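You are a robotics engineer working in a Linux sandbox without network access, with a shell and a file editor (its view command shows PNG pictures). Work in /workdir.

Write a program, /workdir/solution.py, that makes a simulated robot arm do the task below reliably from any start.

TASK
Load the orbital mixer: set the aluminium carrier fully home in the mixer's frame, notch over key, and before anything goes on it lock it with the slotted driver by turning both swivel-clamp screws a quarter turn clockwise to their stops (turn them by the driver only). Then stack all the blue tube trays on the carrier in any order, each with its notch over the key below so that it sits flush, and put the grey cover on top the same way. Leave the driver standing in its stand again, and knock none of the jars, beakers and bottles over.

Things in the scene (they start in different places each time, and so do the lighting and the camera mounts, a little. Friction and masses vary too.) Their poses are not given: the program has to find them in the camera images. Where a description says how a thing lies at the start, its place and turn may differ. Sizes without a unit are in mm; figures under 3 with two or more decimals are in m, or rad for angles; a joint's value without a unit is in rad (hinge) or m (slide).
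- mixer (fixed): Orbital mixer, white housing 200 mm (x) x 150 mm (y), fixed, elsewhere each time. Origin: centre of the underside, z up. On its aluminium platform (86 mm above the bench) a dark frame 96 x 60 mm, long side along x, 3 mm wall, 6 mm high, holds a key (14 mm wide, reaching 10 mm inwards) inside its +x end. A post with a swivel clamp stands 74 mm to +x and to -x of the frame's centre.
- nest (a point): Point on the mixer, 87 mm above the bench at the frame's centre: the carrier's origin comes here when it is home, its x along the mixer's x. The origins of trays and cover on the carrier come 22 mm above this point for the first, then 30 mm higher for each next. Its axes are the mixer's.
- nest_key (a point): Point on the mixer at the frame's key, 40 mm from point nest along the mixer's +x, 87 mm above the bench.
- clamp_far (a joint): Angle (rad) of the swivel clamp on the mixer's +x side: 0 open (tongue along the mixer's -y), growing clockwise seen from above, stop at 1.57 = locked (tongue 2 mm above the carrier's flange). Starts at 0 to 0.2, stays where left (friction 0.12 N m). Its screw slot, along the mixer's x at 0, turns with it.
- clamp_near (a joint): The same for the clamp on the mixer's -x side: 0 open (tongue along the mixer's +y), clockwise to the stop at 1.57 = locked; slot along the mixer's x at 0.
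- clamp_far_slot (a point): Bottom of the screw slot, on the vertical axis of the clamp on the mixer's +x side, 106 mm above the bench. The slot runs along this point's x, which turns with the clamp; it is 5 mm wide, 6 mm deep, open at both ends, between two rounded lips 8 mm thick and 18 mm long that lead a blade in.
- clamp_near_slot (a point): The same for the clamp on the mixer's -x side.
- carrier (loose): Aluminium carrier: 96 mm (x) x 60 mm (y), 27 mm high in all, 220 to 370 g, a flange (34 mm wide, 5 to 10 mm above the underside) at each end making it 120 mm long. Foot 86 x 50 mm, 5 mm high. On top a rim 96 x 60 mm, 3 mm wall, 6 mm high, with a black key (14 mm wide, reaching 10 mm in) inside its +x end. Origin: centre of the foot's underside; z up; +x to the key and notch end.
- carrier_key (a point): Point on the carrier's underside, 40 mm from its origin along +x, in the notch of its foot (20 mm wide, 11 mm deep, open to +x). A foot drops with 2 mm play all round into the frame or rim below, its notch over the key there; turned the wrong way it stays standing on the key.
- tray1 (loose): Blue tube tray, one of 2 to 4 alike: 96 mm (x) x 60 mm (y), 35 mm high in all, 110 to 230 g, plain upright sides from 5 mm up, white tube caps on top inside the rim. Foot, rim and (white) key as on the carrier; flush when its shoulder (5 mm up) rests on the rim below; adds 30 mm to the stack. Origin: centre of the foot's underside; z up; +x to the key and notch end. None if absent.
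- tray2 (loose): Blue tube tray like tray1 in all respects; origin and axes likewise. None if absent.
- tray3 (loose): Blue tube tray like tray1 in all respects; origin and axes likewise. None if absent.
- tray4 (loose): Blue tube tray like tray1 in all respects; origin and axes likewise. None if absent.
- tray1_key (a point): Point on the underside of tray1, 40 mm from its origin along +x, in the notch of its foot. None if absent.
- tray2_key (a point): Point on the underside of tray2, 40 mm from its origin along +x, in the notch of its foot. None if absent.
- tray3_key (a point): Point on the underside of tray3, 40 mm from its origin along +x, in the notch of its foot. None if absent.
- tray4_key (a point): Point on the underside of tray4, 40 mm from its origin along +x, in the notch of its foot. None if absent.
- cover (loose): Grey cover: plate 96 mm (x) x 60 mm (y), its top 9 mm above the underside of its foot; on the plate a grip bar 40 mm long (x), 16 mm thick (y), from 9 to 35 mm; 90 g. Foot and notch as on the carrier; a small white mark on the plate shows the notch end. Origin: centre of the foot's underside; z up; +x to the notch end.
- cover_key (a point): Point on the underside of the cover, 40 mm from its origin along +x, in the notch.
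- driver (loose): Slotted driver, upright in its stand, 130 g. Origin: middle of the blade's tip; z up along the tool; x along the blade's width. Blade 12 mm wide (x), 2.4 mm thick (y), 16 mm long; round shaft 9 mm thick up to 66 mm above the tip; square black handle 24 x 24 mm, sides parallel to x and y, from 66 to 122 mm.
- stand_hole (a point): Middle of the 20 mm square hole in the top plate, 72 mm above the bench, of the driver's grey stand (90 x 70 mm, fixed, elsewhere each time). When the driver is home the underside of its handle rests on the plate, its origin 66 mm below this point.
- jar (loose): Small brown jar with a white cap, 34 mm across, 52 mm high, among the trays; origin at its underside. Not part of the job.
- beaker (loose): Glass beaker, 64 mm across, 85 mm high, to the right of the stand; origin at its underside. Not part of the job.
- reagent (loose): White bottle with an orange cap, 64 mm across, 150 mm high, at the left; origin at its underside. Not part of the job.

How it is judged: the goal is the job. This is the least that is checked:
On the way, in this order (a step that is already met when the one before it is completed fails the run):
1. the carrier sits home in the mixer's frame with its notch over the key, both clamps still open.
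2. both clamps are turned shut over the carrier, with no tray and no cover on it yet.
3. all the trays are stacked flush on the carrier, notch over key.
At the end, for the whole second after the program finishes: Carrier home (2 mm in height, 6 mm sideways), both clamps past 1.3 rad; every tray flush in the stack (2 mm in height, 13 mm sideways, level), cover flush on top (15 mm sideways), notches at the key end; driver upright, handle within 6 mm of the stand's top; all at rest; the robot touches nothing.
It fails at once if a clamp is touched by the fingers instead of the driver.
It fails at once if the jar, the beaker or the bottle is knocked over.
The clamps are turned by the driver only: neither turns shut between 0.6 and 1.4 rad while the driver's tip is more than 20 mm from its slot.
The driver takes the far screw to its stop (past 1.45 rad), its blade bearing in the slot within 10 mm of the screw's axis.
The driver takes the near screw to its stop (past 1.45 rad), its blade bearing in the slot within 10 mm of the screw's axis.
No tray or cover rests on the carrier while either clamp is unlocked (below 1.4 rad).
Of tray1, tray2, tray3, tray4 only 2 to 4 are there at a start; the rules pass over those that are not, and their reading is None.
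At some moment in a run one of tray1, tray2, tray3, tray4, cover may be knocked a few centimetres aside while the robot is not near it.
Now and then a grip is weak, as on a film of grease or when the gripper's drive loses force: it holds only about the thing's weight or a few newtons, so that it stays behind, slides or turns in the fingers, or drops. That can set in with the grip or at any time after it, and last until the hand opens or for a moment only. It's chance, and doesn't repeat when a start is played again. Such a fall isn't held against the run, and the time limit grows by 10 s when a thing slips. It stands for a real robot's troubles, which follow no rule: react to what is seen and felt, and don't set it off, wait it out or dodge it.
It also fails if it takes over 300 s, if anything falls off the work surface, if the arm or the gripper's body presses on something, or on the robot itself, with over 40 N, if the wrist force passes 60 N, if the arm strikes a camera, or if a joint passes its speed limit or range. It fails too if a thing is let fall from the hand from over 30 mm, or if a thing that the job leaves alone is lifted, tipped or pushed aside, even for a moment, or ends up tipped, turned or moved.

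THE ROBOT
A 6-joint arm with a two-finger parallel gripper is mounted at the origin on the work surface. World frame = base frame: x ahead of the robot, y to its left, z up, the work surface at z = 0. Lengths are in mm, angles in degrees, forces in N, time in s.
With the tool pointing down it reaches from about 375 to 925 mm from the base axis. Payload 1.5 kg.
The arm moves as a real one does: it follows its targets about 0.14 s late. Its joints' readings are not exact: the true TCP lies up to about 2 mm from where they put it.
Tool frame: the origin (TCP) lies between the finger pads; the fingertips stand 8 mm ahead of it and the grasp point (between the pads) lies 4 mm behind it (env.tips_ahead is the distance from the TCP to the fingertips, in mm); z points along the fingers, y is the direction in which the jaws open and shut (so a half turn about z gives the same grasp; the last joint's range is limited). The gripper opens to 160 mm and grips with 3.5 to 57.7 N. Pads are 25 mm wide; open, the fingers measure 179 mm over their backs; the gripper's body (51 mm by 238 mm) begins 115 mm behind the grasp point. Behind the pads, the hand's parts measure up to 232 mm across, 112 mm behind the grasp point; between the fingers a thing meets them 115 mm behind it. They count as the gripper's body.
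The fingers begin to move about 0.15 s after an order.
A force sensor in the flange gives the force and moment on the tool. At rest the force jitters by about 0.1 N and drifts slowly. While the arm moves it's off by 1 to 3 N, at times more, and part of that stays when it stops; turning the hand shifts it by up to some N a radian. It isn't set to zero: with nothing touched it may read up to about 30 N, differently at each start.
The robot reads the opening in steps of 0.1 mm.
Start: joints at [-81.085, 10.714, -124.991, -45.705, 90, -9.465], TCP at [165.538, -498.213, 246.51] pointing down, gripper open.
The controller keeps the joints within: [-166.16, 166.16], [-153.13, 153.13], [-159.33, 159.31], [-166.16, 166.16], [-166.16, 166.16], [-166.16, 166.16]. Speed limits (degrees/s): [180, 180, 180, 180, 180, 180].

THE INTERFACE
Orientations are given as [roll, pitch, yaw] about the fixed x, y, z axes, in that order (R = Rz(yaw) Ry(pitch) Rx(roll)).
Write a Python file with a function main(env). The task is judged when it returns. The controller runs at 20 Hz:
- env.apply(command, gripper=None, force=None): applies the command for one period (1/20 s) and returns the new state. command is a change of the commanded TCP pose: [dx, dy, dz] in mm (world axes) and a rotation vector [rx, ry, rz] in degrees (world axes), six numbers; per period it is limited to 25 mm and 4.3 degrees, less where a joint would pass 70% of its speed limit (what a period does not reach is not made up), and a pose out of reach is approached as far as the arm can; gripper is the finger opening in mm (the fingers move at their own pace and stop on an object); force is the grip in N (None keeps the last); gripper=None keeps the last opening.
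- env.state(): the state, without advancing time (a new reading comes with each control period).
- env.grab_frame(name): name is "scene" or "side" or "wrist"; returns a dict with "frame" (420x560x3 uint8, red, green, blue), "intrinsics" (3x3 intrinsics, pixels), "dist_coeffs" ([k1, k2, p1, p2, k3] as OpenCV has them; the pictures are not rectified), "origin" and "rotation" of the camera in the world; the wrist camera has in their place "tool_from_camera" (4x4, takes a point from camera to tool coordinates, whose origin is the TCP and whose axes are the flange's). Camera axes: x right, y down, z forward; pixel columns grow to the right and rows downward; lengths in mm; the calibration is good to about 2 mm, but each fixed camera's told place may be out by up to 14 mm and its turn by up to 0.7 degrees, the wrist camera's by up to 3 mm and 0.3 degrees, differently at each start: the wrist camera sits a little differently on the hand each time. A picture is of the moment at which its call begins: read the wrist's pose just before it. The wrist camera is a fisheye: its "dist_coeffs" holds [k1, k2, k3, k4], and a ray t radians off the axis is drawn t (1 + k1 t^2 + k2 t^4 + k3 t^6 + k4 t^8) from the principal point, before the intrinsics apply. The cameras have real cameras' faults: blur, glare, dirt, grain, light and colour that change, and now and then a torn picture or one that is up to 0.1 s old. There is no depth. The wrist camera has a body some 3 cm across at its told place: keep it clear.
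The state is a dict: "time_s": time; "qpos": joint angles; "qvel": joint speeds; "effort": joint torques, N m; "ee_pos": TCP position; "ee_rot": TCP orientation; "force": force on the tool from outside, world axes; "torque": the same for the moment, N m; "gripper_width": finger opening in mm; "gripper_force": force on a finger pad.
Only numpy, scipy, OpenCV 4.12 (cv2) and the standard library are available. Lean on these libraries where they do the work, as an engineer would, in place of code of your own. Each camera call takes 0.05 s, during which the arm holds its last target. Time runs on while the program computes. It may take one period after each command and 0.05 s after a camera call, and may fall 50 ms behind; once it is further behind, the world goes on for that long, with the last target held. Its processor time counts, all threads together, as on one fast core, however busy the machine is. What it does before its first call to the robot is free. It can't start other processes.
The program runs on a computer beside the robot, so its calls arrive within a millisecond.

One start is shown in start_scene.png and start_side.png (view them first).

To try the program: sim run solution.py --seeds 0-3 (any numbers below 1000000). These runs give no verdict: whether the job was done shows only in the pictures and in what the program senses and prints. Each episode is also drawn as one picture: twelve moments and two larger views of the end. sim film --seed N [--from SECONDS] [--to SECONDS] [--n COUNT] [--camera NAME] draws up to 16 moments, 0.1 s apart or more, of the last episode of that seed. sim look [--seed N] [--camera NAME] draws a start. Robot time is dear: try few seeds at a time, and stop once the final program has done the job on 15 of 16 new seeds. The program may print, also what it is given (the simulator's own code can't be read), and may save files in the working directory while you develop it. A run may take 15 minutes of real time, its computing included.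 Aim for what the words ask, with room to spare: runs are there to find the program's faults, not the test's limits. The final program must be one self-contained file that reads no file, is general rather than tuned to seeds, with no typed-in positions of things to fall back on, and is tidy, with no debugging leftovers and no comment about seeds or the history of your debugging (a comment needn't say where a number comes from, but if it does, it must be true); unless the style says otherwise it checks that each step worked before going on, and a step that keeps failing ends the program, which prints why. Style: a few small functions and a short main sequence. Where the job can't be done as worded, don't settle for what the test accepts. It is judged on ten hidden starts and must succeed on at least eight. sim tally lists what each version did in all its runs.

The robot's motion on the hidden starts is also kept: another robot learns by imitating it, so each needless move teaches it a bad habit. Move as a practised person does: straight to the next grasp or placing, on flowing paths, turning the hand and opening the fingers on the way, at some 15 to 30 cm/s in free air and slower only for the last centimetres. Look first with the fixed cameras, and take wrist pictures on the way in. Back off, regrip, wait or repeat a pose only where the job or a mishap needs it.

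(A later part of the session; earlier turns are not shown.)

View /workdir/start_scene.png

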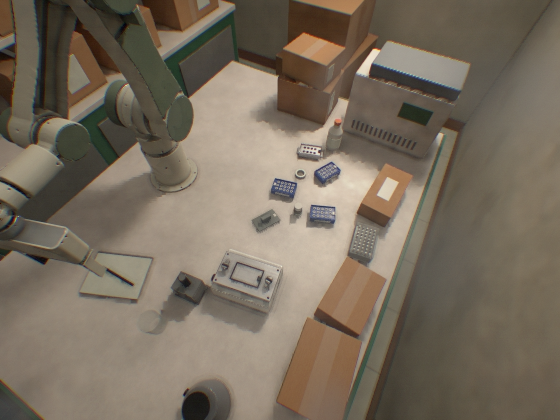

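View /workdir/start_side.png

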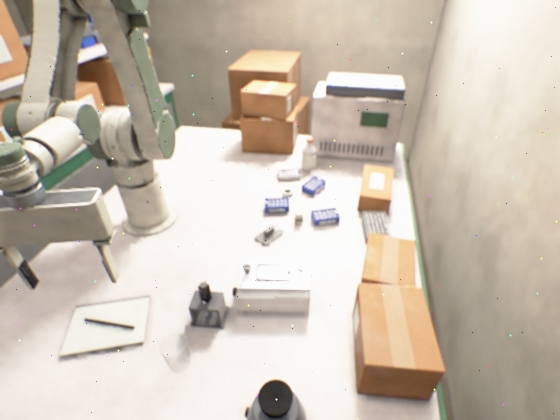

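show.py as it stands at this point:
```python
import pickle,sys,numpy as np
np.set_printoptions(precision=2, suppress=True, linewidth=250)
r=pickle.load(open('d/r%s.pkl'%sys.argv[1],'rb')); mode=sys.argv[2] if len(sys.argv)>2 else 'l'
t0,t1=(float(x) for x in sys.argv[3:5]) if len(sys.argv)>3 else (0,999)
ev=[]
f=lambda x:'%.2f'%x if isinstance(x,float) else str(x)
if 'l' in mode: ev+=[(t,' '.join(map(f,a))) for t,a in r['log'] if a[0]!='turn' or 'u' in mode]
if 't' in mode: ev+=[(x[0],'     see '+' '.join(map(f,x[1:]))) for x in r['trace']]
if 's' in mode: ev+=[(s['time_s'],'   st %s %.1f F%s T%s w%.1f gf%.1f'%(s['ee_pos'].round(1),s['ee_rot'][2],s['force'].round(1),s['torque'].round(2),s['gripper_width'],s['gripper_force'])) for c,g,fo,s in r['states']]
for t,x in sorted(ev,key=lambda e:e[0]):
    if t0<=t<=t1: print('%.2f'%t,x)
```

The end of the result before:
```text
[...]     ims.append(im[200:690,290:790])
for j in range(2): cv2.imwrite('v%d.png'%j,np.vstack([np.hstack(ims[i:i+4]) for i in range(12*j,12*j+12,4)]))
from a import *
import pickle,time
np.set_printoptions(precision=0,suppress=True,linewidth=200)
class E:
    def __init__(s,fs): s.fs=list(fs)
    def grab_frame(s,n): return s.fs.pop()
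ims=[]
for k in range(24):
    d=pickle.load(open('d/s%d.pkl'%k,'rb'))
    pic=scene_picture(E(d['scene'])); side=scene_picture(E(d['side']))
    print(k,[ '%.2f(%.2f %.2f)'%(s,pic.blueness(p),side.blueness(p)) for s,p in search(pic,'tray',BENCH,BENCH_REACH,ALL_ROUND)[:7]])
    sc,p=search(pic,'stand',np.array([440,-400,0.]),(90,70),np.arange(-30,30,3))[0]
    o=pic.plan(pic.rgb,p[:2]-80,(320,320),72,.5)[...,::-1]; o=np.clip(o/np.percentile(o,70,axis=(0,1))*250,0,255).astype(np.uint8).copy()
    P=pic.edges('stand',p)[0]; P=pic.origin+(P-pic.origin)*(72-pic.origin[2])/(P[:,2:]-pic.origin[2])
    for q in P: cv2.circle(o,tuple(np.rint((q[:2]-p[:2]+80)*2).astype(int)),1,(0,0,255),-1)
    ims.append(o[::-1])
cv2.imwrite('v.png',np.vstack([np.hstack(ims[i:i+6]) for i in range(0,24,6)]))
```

View /workdir/start_scene.png

```bash
cd /workdir && python3 show.py 11 lu | cut -c1-220 | head -250; ls d
```

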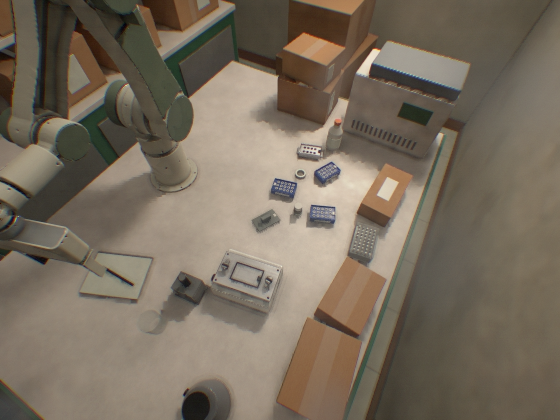

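```text
0.00 [('nest', array([ 550., -215.,   87.,  -12.])), ('carrier', array([400. , 277.5,   0. ,  -6. ])), ('tray', array([ 532.5,  335. ,    0. , -180. ])), ('tray', array([ 615.,  165.,    0., -150.])), ('tray', array([547
4.13 grip carrier [406.16 286.54   0.    -6.  ] (np.float64(30.274954490053055), array([ 0.,  0., 17.,  0.]), 60, np.float64(59.16751089491862))
7.38 at grip carrier [-1.56 10.24  0.48 -1.  ] [410.75 288.48   0.01  -6.75] [ 0.65 -1.22 -1.52  0.12  0.08  0.61]
10.78 above [-1.21  1.49 13.73  0.09] held [  8.58   0.   -17.73  -2.66] False below [ 558.68 -205.99   86.93  -13.45] [ 0.87 -1.23 -1.06  0.11  0.18  0.64]
11.63 landed None True [ 1.23 -0.46 -0.13  0.02]
12.78 wall [1, 0] [ 3.05 -0.77] [-7.67  3.77 -4.26]
13.78 wall [-1, 0] [-1.45  0.79] [ 4.34  2.44 -6.38]
14.68 wall [0, 1] [-0.9   1.81] [-4.58 -2.43 -4.2 ]
15.68 wall [0, -1] [ 0.08 -2.08] [-1.45  7.78 -4.74]
15.68 CENTRE carrier 0.80 -0.13 range 4.49 3.88
16.98 placed 2 True [ 1.17 -0.68 -0.02  0.07] -0.26
19.28 at grip stand [0.05 0.74 0.2  0.06] [ 435.92 -391.16   -0.01   -7.71] [ 1.01 -1.17 -1.27  0.13  0.17  0.64]
19.68 driver 23.91 [  0.05   0.   -86.     0.  ]
22.13 over slot [  0.95   0.   -86.     0.  ] [ 559.01 -205.88   86.97  -13.42] [ 1.1  -0.93 -1.43  0.21  0.18  0.62]
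23.08 landed None True [ 0.68 -0.59  0.26 -0.01]
23.13 turn [ 1.23 -0.65  0.25 -6.  ] [0.27 0.3  0.32] -0.01 23.91
23.18 turn [ 1.37 -0.72  0.23 -6.03] [-0.    0.09  0.8 ] 0.00 23.91
23.23 turn [ 1.21 -0.63  0.28 -6.2 ] [ 1.68 -0.69 -1.49] 0.01 23.91
23.28 turn [ 0.81 -0.52  0.29 -6.72] [ 1.99 -0.88 -2.36] 0.01 23.91
23.33 turn [ 0.43 -0.48  0.29 -7.81] [ 1.23 -0.21 -1.65] 0.01 23.91
23.38 turn [ 0.25 -0.53  0.29 -9.58] [ 1.55 -1.23 -2.34] 0.01 23.91
23.43 turn [  0.14  -0.65   0.29 -11.99] [ 1.21 -1.28 -1.54] 0.00 23.91
23.48 turn [  0.03  -0.81   0.28 -14.88] [ 0.73 -0.97 -1.41] 0.01 23.91
23.53 turn [ -0.05  -0.95   0.28 -18.04] [ 0.55 -0.5  -2.05] 0.01 23.91
23.58 turn [ -0.07  -0.98   0.28 -21.35] [ 0.06 -1.19 -1.93] 0.06 23.91
23.63 turn [ -0.07  -0.99   0.28 -24.74] [-1.17 -1.22 -1.65] 0.11 23.91
23.68 turn [ -0.08  -0.98   0.29 -28.19] [-1.26 -2.17 -1.2 ] 0.10 23.91
23.73 turn [ -0.09  -0.97   0.29 -31.66] [-0.62 -1.01 -2.42] 0.11 23.91
23.78 turn [ -0.09  -0.98   0.29 -35.15] [-0.87 -1.48 -1.37] 0.12 23.91
23.83 turn [ -0.12  -0.96   0.29 -38.65] [-1.73 -1.3  -1.23] 0.11 23.91
23.88 turn [ -0.14  -0.95   0.28 -42.15] [-2.16 -1.68  0.03] 0.10 23.91
23.93 turn [ -0.15  -0.94   0.29 -45.64] [-1.84 -1.43 -0.76] 0.10 23.91
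23.98 turn [ -0.15  -0.93   0.28 -49.14] [-2.26 -2.2  -0.86] 0.10 23.91
24.03 turn [ -0.16  -0.92   0.29 -52.64] [-1.74 -1.88 -0.98] 0.09 23.91
24.08 turn [ -0.16  -0.9    0.28 -56.14] [-2.13 -1.24 -1.06] 0.09 23.91
24.13 turn [ -0.16  -0.89   0.29 -59.64] [-2.66 -1.21 -0.84] 0.08 23.91
24.18 turn [ -0.16  -0.88   0.28 -63.14] [-2.58 -1.72 -1.38] 0.08 23.91
24.23 turn [ -0.16  -0.86   0.28 -66.64] [-3.22 -2.5  -0.94] 0.08 23.91
24.28 turn [ -0.16  -0.84   0.28 -70.15] [-4.18 -2.53 -1.41] 0.07 23.91
24.33 turn [ -0.16  -0.82   0.28 -73.65] [-3.93 -2.16 -1.52] 0.07 23.91
24.38 turn [ -0.16  -0.81   0.28 -77.15] [-3.68 -0.5  -2.05] 0.06 23.91
24.43 turn [ -0.15  -0.79   0.29 -80.65] [-3.59 -0.61 -0.12] 0.07 23.91
24.48 turn [ -0.15  -0.77   0.29 -84.15] [-4.16 -0.77 -0.46] 0.06 23.91
24.53 turn [ -0.15  -0.75   0.29 -87.65] [-4.16 -1.12 -1.01] 0.06 23.91
24.58 turn [ -0.14  -0.73   0.29 -91.15] [-4.37 -1.23 -0.88] 0.05 23.91
24.63 turn [ -0.13  -0.7    0.29 -94.64] [-5.51 -0.77 -1.63] 0.04 23.91
24.68 turn [ -0.12  -0.68   0.29 -98.04] [-5.37 -1.45 -1.2 ] 0.04 23.91
24.73 turn [  -0.11   -0.66    0.29 -101.2 ] [-5.88 -1.3  -1.11] 0.04 23.91
24.78 turn [  -0.11   -0.65    0.29 -103.97] [-4.45 -1.08 -0.25] 0.02 23.91
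24.83 turn [  -0.1    -0.63    0.29 -106.23] [-5.1  -1.59 -1.31] 0.02 23.91
24.88 turn [  -0.1    -0.62    0.29 -108.01] [-5.35 -1.27 -1.74] 0.02 23.91
24.93 turn [  -0.09   -0.62    0.29 -109.41] [-4.63 -1.37 -1.43] 0.03 23.91
24.98 turn [  -0.09   -0.62    0.29 -110.58] [-5.08 -0.87 -1.64] 0.02 23.91
25.03 turn [  -0.08   -0.61    0.29 -111.62] [-4.36 -0.57 -1.94] 0.02 23.91
25.08 turn [  -0.08   -0.6     0.29 -112.59] [-4.83 -0.66 -1.95] 0.02 23.91
25.13 turn [  -0.08   -0.61    0.29 -113.52] [-4.65 -0.84 -1.73] 0.01 23.91
25.18 turn [  -0.08   -0.6     0.29 -114.44] [-4.76 -1.15 -1.59] 0.01 23.91
25.23 turn [  -0.08   -0.6     0.3  -115.35] [-4.7  -0.83 -1.23] 0.02 23.91
25.28 turn [  -0.07   -0.59    0.3  -116.25] [-5.28 -1.33 -1.57] 0.01 23.91
25.33 turn [  -0.06   -0.57    0.3  -117.14] [-5.01 -1.26 -1.64] 0.03 23.91
25.38 turn [  -0.05   -0.52    0.3  -118.03] [-5.68 -0.83 -1.82] 0.05 23.91
25.43 turn [  -0.04   -0.5     0.3  -118.92] [-5.31 -0.42 -1.61] 0.07 23.91
25.48 turn [  -0.04   -0.49    0.3  -119.81] [-5.44 -0.76 -1.7 ] 0.08 23.91
25.53 turn [  -0.02   -0.45    0.3  -120.73] [-5.9  -0.74 -0.76] 0.04 23.91
25.58 turn [  -0.     -0.38    0.3  -121.62] [-5.57  0.34 -0.75] 0.07 23.91
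25.63 turn [   0.01   -0.34    0.31 -122.5 ] [-5.16  0.32 -0.88] 0.09 23.91
25.68 turn [   0.02   -0.32    0.31 -123.39] [-5.4   1.08 -0.73] 0.10 23.91
25.73 turn [   0.02   -0.31    0.31 -124.28] [-5.4   0.93 -0.5 ] 0.12 23.91
25.78 turn [   0.35   -0.02    0.32 -125.23] [-3.09  0.09 -3.25] 0.02 23.91
25.83 turn [   0.53    0.13    0.42 -126.07] [-3.43  0.95 -3.32] 0.12 23.91
25.88 turn [   0.6     0.16    0.51 -126.96] [-4.22  0.9  -1.42] 0.13 23.91
25.93 turn [   0.65    0.2     0.56 -127.86] [-3.99  1.09 -1.08] 0.11 23.91
25.98 turn [   0.7     0.24    0.6  -128.77] [-5.17  1.02 -0.31] 0.11 23.91
26.03 turn [   0.79    0.36    0.7  -129.68] [-5.64  1.49  0.54] 0.08 23.91
26.08 turn [   0.88    0.44    0.84 -130.57] [-6.68  2.97  2.4 ] 0.08 23.91
26.13 turn [   0.96    0.5     0.93 -131.47] [-7.31  3.06  3.65] 0.08 23.91
26.18 turn [   1.01    0.55    0.98 -132.36] [-7.27  3.19  4.11] 0.07 23.91
26.23 turn [   1.06    0.59    1.03 -133.26] [-7.84  2.75  4.68] 0.08 23.91
26.28 turn [   1.09    0.63    1.06 -134.16] [-8.24  2.87  4.74] 0.08 23.91
26.33 turn [   1.11    0.63    1.09 -135.  ] [-8.08  2.91  5.06] 0.15 23.91
26.38 turn [   1.14    0.63    1.11 -135.78] [-8.27  2.79  4.83] 0.21 23.91
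26.43 turn [   1.16    0.62    1.14 -136.47] [-7.82  3.37  5.29] 0.23 23.91
26.48 turn [   1.18    0.62    1.15 -137.  ] [-8.07  3.89  5.42] 0.22 23.91
26.53 turn [   1.19    0.61    1.17 -137.36] [-7.89  3.67  5.29] 0.22 23.91
26.53 stop False 137.36 0.69 [-7.89  3.67  5.29] 0.22 23.91
28.98 over slot [  1.25   0.   -86.     0.  ] [ 558.64 -205.98   86.95  -13.45] [ 0.92 -1.18 -1.2   0.12  0.16  0.64]
29.93 landed None True [ 0.63 -0.21  0.21  0.01]
29.98 turn [  2.28   0.64   0.14 -89.98] [-2.66  1.64  4.35] 0.00 23.91
30.03 turn [  2.28   0.64   0.12 -89.98] [-2.87  1.77  3.84] 0.00 23.91
30.08 turn [  2.16   0.69   0.17 -90.15] [-0.87  0.33  0.85] 0.01 23.91
30.13 turn [  2.01   0.73   0.25 -90.7 ] [ 1.26 -0.61 -2.61] 0.00 23.91
30.18 turn [  1.92   0.75   0.26 -91.82] [ 1.79 -0.27 -3.81] 0.01 23.91
30.23 turn [  1.86   0.78   0.26 -93.61] [ 1.68 -0.6  -3.19] 0.02 23.91
30.28 turn [  1.8    0.84   0.25 -95.97] [ 0.75 -0.19 -2.94] 0.01 23.91
30.33 turn [  1.73   0.88   0.25 -98.7 ] [ 0.45 -0.69 -1.78] 0.01 23.91
30.38 turn [   1.64    0.91    0.24 -101.5 ] [ 0.17  0.16 -1.92] 0.02 23.91
30.43 turn [   1.56    0.95    0.23 -104.08] [-0.78  1.16 -1.25] 0.01 23.91
30.48 turn [   1.5     0.97    0.22 -106.27] [-1.48  1.77 -1.46] 0.02 23.91
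30.53 turn [   1.46    0.99    0.21 -108.01] [-0.96  1.69 -0.45] 0.03 23.91
30.58 turn [   1.46    0.99    0.21 -109.39] [-1.33  1.61 -0.75] 0.05 23.91
30.63 turn [   1.46    0.99    0.22 -110.54] [-1.38  1.68 -1.  ] 0.05 23.91
30.68 turn [   1.46    0.99    0.22 -111.57] [-1.61  1.07 -0.41] 0.07 23.91
30.73 turn [   1.46    0.97    0.21 -112.53] [-1.39  0.92 -1.25] 0.07 23.91
30.78 turn [   1.47    0.98    0.22 -113.46] [-1.58  1.34 -1.48] 0.09 23.91
30.83 turn [   1.48    1.      0.22 -114.36] [-1.52  1.09 -0.38] 0.10 23.91
30.88 turn [   1.49    1.02    0.23 -115.26] [-1.54  1.26 -0.94] 0.13 23.91
30.93 turn [   1.5     1.03    0.23 -116.16] [-1.13  1.21 -1.69] 0.13 23.91
30.98 turn [   1.48    0.96    0.23 -117.06] [-1.14  0.79 -1.63] 0.14 23.91
31.03 turn [   1.48    0.92    0.24 -117.96] [-1.26  0.65 -1.22] 0.15 23.91
31.08 turn [   1.49    0.92    0.24 -118.84] [-1.35  1.33 -1.52] 0.18 23.91
31.13 turn [   1.49    0.91    0.24 -119.73] [-1.1   1.28 -1.66] 0.19 23.91
31.18 turn [   1.51    0.94    0.25 -120.65] [-1.76  1.6  -1.51] 0.16 23.91
31.23 turn [   1.53    0.99    0.25 -121.53] [-1.33  1.84 -1.78] 0.18 23.91
31.28 turn [   1.55    1.01    0.26 -122.42] [-1.87  1.56 -1.57] 0.20 23.91
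31.33 turn [   1.56    1.02    0.26 -123.31] [-1.2   1.13 -1.66] 0.22 23.91
31.38 turn [   1.57    1.03    0.26 -124.2 ] [-1.63  1.58 -2.11] 0.23 23.91
31.43 turn [   1.57    0.99    0.27 -125.11] [-1.52  1.54 -2.09] 0.20 23.91
31.48 turn [   1.53    0.79    0.3  -126.04] [-1.29  1.2  -2.11] 0.16 23.91
31.53 turn [   1.51    0.69    0.32 -126.94] [-1.71  1.67 -1.63] 0.18 23.91
31.58 turn [   1.51    0.63    0.34 -127.83] [-1.58  1.27 -2.02] 0.21 23.91
31.63 turn [   1.51    0.59    0.35 -128.73] [-1.31  1.38 -1.92] 0.21 23.91
31.68 turn [   1.51    0.56    0.36 -129.62] [-1.37  1.15 -2.42] 0.22 23.91
31.73 turn [   1.52    0.55    0.37 -130.51] [-1.05  1.89 -2.06] 0.24 23.91
31.78 turn [   1.53    0.53    0.38 -131.41] [-1.09  1.41 -2.03] 0.24 23.91
31.83 turn [   1.53    0.52    0.38 -132.3 ] [-1.16  1.64 -2.21] 0.27 23.91
31.88 turn [   1.54    0.52    0.39 -133.22] [-1.45  1.21 -2.67] 0.22 23.91
31.93 turn [   1.55    0.48    0.43 -134.13] [-1.58  1.4  -2.3 ] 0.20 23.91
31.98 turn [   1.56    0.38    0.5  -134.97] [-1.13  1.51 -1.83] 0.30 23.91
31.98 stop True 134.97 0.74 [-1.13  1.51 -1.83] 0.30 23.91
35.78 over slot [  1.45   0.   -86.     0.  ] [ 558.3  -205.87   86.96  -13.45] [ 0.69 -1.15 -1.23  0.14  0.13  0.65]
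36.68 landed None True [ 0.26 -0.22  0.23 -0.  ]
36.73 turn [ 0.91 -0.43  0.22 -6.  ] [0.26 0.28 2.1 ] 0.01 23.91
36.78 turn [ 1.19 -0.62  0.21 -6.01] [ 0.82 -0.05  1.31] -0.00 23.91
36.83 turn [ 0.97 -0.47  0.25 -6.17] [ 1.76 -0.96 -0.87] 0.01 23.91
36.88 turn [ 0.61 -0.27  0.25 -6.7 ] [ 0.87 -0.47 -1.02] 0.01 23.91
36.93 turn [ 0.31 -0.1   0.27 -7.79] [ 0.91 -0.69 -1.38] 0.01 23.91
36.98 turn [ 0.19 -0.02  0.26 -9.55] [ 0.95 -0.15 -1.4 ] 0.01 23.91
37.03 turn [  0.14   0.     0.25 -11.96] [ 0.85 -0.71 -1.57] 0.01 23.91
37.08 turn [  0.09  -0.06   0.25 -14.85] [ 0.78 -0.63 -0.45] -0.00 23.91
37.13 turn [  0.06  -0.14   0.25 -18.03] [ 0.56 -1.14 -0.8 ] 0.00 23.91
37.18 turn [  0.09  -0.13   0.25 -21.34] [ 1.27 -0.91 -0.13] 0.06 23.91
37.23 turn [  0.11  -0.12   0.26 -24.72] [ 0.11 -0.81 -0.31] 0.11 23.91
37.28 turn [  0.14  -0.09   0.26 -28.18] [ 0.06  0.05 -0.81] 0.12 23.91
37.33 turn [  0.19  -0.08   0.27 -31.66] [ 0.83 -0.79 -0.95] 0.11 23.91
37.38 turn [  0.22  -0.06   0.27 -35.16] [ 1.24 -0.71 -1.  ] 0.11 23.91
37.43 turn [  0.25  -0.03   0.28 -38.66] [ 0.76 -0.3  -0.41] 0.12 23.91
37.48 turn [  0.29  -0.02   0.28 -42.16] [ 0.67 -0.07 -1.74] 0.11 23.91
37.53 turn [  0.32   0.01   0.28 -45.66] [-0.57 -1.15 -2.39] 0.11 23.91
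37.58 turn [  0.36   0.02   0.29 -49.17] [ 0.55 -0.66 -2.18] 0.10 23.91
37.63 turn [  0.39   0.04   0.29 -52.67] [ 1.01 -0.31 -2.16] 0.09 23.91
37.68 turn [  0.43   0.06   0.29 -56.18] [ 0.16 -0.21 -3.77] 0.10 23.91
37.73 turn [  0.47   0.07   0.3  -59.69] [-0.02 -1.72 -3.25] 0.09 23.91
37.78 turn [  0.5    0.09   0.31 -63.19] [ 0.47 -1.09 -3.  ] 0.09 23.91
37.83 turn [  0.54   0.1    0.31 -66.7 ] [-0.77  0.04 -3.64] 0.08 23.91
37.88 turn [  0.59   0.13   0.32 -70.2 ] [ 0.55 -0.45 -4.29] 0.07 23.91
37.93 turn [  0.63   0.16   0.33 -73.7 ] [-0.2  -0.87 -4.64] 0.07 23.91
37.98 turn [  0.68   0.19   0.33 -77.2 ] [-0.31 -0.87 -4.55] 0.07 23.91
38.03 turn [  0.72   0.21   0.34 -80.7 ] [-0.45 -0.83 -4.81] 0.06 23.91
38.08 turn [  0.76   0.22   0.35 -84.2 ] [ 0.37 -0.7  -5.95] 0.05 23.91
38.13 turn [  0.81   0.24   0.36 -87.7 ] [ 1.06 -1.47 -7.06] 0.06 23.91
38.18 turn [  0.87   0.24   0.36 -91.2 ] [-0.07 -1.5  -7.69] 0.06 23.91
38.23 turn [  0.92   0.24   0.37 -94.69] [-0.65 -0.79 -7.21] 0.05 23.91
38.28 turn [  0.98   0.24   0.37 -98.09] [ 0.13 -1.42 -6.71] 0.04 23.91
38.33 turn [   1.02    0.23    0.37 -101.26] [ 1.03 -0.23 -6.97] 0.04 23.91
38.38 turn [   1.07    0.23    0.38 -104.03] [ 0.63 -0.82 -6.34] 0.03 23.91
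38.43 turn [   1.1     0.22    0.37 -106.29] [ 0.22 -1.32 -6.88] 0.02 23.91
38.48 turn [   1.13    0.21    0.37 -108.07] [ 0.52 -0.78 -7.41] 0.02 23.91
38.53 turn [   1.15    0.2     0.38 -109.47] [-0.1  -0.58 -6.23] 0.03 23.91
38.58 turn [   1.17    0.19    0.38 -110.64] [ 0.35 -0.58 -6.65] 0.03 23.91
38.63 turn [   1.18    0.18    0.37 -111.68] [ 0.75 -0.78 -5.92] 0.02 23.91
38.68 turn [   1.19    0.17    0.37 -112.65] [ 0.36 -1.06 -6.43] 0.03 23.91
38.73 turn [   1.21    0.16    0.37 -113.58] [ 0.05 -1.39 -6.78] 0.02 23.91
38.78 turn [   1.22    0.15    0.37 -114.5 ] [ 0.33 -0.44 -6.13] 0.02 23.91
38.83 turn [   1.24    0.14    0.37 -115.41] [-0.06 -0.36 -6.08] 0.02 23.91
38.88 turn [   1.25    0.14    0.37 -116.31] [-0.05 -0.93 -6.28] 0.02 23.91
38.93 turn [   1.26    0.09    0.38 -117.2 ] [ 0.22 -0.52 -5.81] 0.05 23.91
38.98 turn [   1.27    0.06    0.39 -118.09] [-0.2  -0.98 -5.68] 0.06 23.91
39.03 turn [   1.28    0.04    0.39 -118.98] [-0.1  -1.09 -6.2 ] 0.09 23.91
39.08 turn [   1.32    0.09    0.42 -119.89] [-0.52 -1.   -4.78] 0.07 23.91
39.13 turn [   1.35    0.12    0.43 -120.77] [-0.75 -0.31 -4.76] 0.08 23.91
39.18 turn [   1.36    0.12    0.44 -121.67] [-0.57  0.5  -4.79] 0.11 23.91
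39.23 turn [   1.38    0.13    0.44 -122.55] [-0.66 -0.13 -4.84] 0.13 23.91
39.28 turn [   1.38    0.13    0.45 -123.44] [-0.77  0.29 -4.19] 0.14 23.91
39.33 turn [   1.36   -0.06    0.51 -124.38] [-1.18  0.14 -3.64] 0.06 23.91
39.38 turn [   1.38   -0.33    0.65 -125.27] [-2.14  0.11 -2.18] 0.12 23.91
39.43 turn [   1.5    -0.24    0.78 -126.15] [-3.42  1.66  0.19] 0.12 23.91
39.48 turn [   1.61   -0.11    0.87 -127.04] [-4.42  2.64  2.18] 0.13 23.91
39.53 turn [   1.62   -0.23    0.95 -127.95] [-4.37  2.54  3.36] 0.08 23.91
39.58 turn [   1.64   -0.46    1.06 -128.86] [-5.82  2.63  4.94] 0.11 23.91
39.63 turn [   1.7    -0.41    1.14 -129.76] [-5.88  2.82  6.28] 0.08 23.91
39.68 turn [   1.76   -0.4     1.18 -130.66] [-7.63  3.53  7.14] 0.09 23.91
39.73 turn [   1.77   -0.46    1.23 -131.56] [-7.86  3.64  7.14] 0.08 23.91
39.78 turn [   1.78   -0.56    1.27 -132.47] [-7.38  3.57  7.2 ] 0.08 23.91
39.83 turn [   1.79   -0.6     1.31 -133.36] [-7.11  3.72  7.38] 0.07 23.91
39.88 turn [   1.78   -0.81    1.38 -134.26] [-7.88  3.45  7.46] 0.08 23.91
39.93 turn [   1.79   -0.93    1.45 -135.11] [-8.41  3.05  8.62] 0.15 23.91
39.98 turn [   1.83   -0.94    1.48 -135.9 ] [-8.24  3.86  9.04] 0.17 23.91
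40.03 turn [   1.85   -0.97    1.51 -136.6 ] [-8.36  3.12  9.38] 0.17 23.91
40.08 turn [   1.86   -0.97    1.53 -137.12] [-7.91  3.64  9.28] 0.18 23.91
40.13 turn [   1.88   -1.      1.55 -137.48] [-8.47  3.56  9.19] 0.18 23.91
40.13 stop False 137.48 1.57 [-8.47  3.56  9.19] 0.18 23.91
42.58 over slot [  1.25   0.   -86.     0.  ] [ 558.58 -205.93   86.96  -13.45] [ 0.88 -1.11 -1.29  0.14  0.15  0.64]
43.53 landed None True [ 0.69 -0.3   0.13  0.02]
43.58 turn [  2.38   0.49   0.01 -89.97] [-3.8   1.81  6.66] -0.00 23.91
43.63 turn [  2.39   0.43  -0.02 -89.98] [-3.98  1.57  6.35] -0.00 23.91
43.68 turn [  2.17   0.6    0.08 -90.14] [-0.27 -0.5  -0.61] 0.02 23.91
43.73 turn [  1.94   0.64   0.21 -90.7 ] [ 2.56 -2.16 -5.72] 0.02 23.91
43.78 turn [  1.84   0.69   0.25 -91.82] [ 3.5  -2.55 -8.03] 0.02 23.91
43.83 turn [  1.77   0.73   0.25 -93.61] [ 3.23 -2.37 -7.52] 0.02 23.91
43.88 turn [  1.71   0.76   0.23 -95.98] [ 2.38 -1.68 -7.06] 0.01 23.91
43.93 turn [  1.64   0.82   0.22 -98.7 ] [ 1.99 -1.96 -6.41] 0.02 23.91
43.98 turn [   1.56    0.85    0.21 -101.5 ] [ 0.75 -1.6  -5.89] -0.00 23.91
44.03 turn [   1.47    0.88    0.2  -104.09] [ 0.72 -0.47 -5.82] 0.01 23.91
44.08 turn [   1.4     0.89    0.19 -106.28] [ 0.89 -0.31 -4.79] 0.00 23.91
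44.13 turn [   1.37    0.9     0.19 -108.01] [ 1.   -0.07 -5.41] 0.02 23.91
44.18 turn [   1.37    0.9     0.19 -109.39] [ 0.33 -0.37 -4.89] 0.04 23.91
44.23 turn [   1.36    0.88    0.19 -110.54] [ 0.61 -0.46 -4.17] 0.06 23.91
44.28 turn [   1.37    0.89    0.19 -111.57] [ 0.48 -0.31 -3.78] 0.07 23.91
44.33 turn [   1.38    0.9     0.19 -112.53] [-0.1  -0.08 -3.66] 0.08 23.91
44.38 turn [   1.37    0.87    0.19 -113.46] [ 0.43 -0.4  -4.32] 0.09 23.91
44.43 turn [   1.38    0.86    0.2  -114.36] [ 0.14 -0.38 -4.36] 0.12 23.91
44.48 turn [   1.39    0.88    0.2  -115.27] [ 0.32 -0.21 -4.89] 0.12 23.91
44.53 turn [   1.4     0.89    0.2  -116.16] [ 0.01  0.1  -4.68] 0.13 23.91
44.58 turn [   1.4     0.86    0.21 -117.07] [ 0.26 -0.12 -4.  ] 0.12 23.91
44.63 turn [   1.39    0.8     0.21 -117.96] [ 0.14  0.   -4.51] 0.14 23.91
44.68 turn [   1.39    0.78    0.22 -118.85] [ 0.66 -0.42 -5.06] 0.17 23.91
44.73 turn [   1.4     0.76    0.22 -119.74] [ 0.91  0.09 -5.51] 0.18 23.91
44.78 turn [   1.4     0.76    0.23 -120.63] [ 0.7   0.04 -5.26] 0.20 23.91
44.83 turn [   1.44    0.82    0.23 -121.55] [ 0.32 -0.02 -4.84] 0.16 23.91
44.88 turn [   1.46    0.86    0.23 -122.43] [ 0.96 -0.39 -5.21] 0.18 23.91
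44.93 turn [   1.47    0.87    0.23 -123.32] [ 0.53 -0.03 -5.18] 0.20 23.91
44.98 turn [   1.48    0.89    0.23 -124.21] [ 0.13  0.14 -5.05] 0.23 23.91
45.03 turn [   1.49    0.89    0.24 -125.1 ] [ 0.45  0.25 -4.82] 0.24 23.91
45.08 turn [   1.5     0.89    0.24 -125.99] [ 0.8   0.51 -4.81] 0.25 23.91
45.13 turn [   1.47    0.72    0.28 -126.92] [ 0.73  0.14 -5.12] 0.22 23.91
45.18 turn [   1.44    0.56    0.3  -127.82] [ 0.33 -0.4  -5.59] 0.21 23.91
45.23 turn [   1.43    0.5     0.32 -128.71] [ 0.42 -0.22 -6.2 ] 0.21 23.91
45.28 turn [   1.43    0.45    0.33 -129.62] [ 0.64 -0.28 -5.3 ] 0.21 23.91
45.33 turn [   1.45    0.44    0.35 -130.51] [ 0.07 -0.31 -5.68] 0.21 23.91
45.38 turn [   1.46    0.43    0.36 -131.41] [ 0.19  0.11 -5.38] 0.21 23.91
45.43 turn [   1.48    0.44    0.37 -132.31] [ 0.01 -0.09 -4.92] 0.21 23.91
45.48 turn [   1.49    0.46    0.38 -133.21] [ 0.48 -0.07 -5.18] 0.21 23.91
45.53 turn [   1.52    0.48    0.39 -134.11] [ 0.53 -0.24 -4.78] 0.21 23.91
45.58 turn [   1.53    0.47    0.4  -134.94] [ 0.15  0.05 -4.89] 0.31 23.91
45.58 stop True 134.94 0.79 [ 0.15  0.05 -4.89] 0.31 23.91
50.23 landed None False [-0.17 -0.15 -3.98 -0.02]
51.58 driver home [ 0.43 -0.46  0.61  0.01]
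51.88 grip tray [557.95 170.34   0.   -24.  ] (np.float64(79.75145229699099), array([ 0.,  0., 18.,  0.]), 60, np.float64(9.051080939744299))
57.49 MISHAP the tray is not to be seen where it was
58.24 find_again 0.59020716 [ 625.91  169.31   30.   -150.  ]
r0.pkl
r1.pkl
r100.pkl
r102.pkl
r103.pkl
r106.pkl
r11.pkl
r112.pkl
r114.pkl
r116.pkl
r117.pkl
r119.pkl
r12.pkl
r121.pkl
r122.pkl
r123.pkl
r14.pkl
r16.pkl
r17.pkl
r19.pkl
r2.pkl
r21.pkl
r22.pkl
r23.pkl
r3.pkl
r4.pkl
r6.pkl
s0.pkl
s1.pkl
s10.pkl
s11.pkl
s12.pkl
s13.pkl
s14.pkl
s15.pkl
s16.pkl
s17.pkl
s18.pkl
s19.pkl
s2.pkl
s20.pkl
s21.pkl
s22.pkl
s23.pkl
s3.pkl
s4.pkl
s5.pkl
s6.pkl
s7.pkl
s8.pkl
s9.pkl
tour1.pkl
tour2.pkl
x
```

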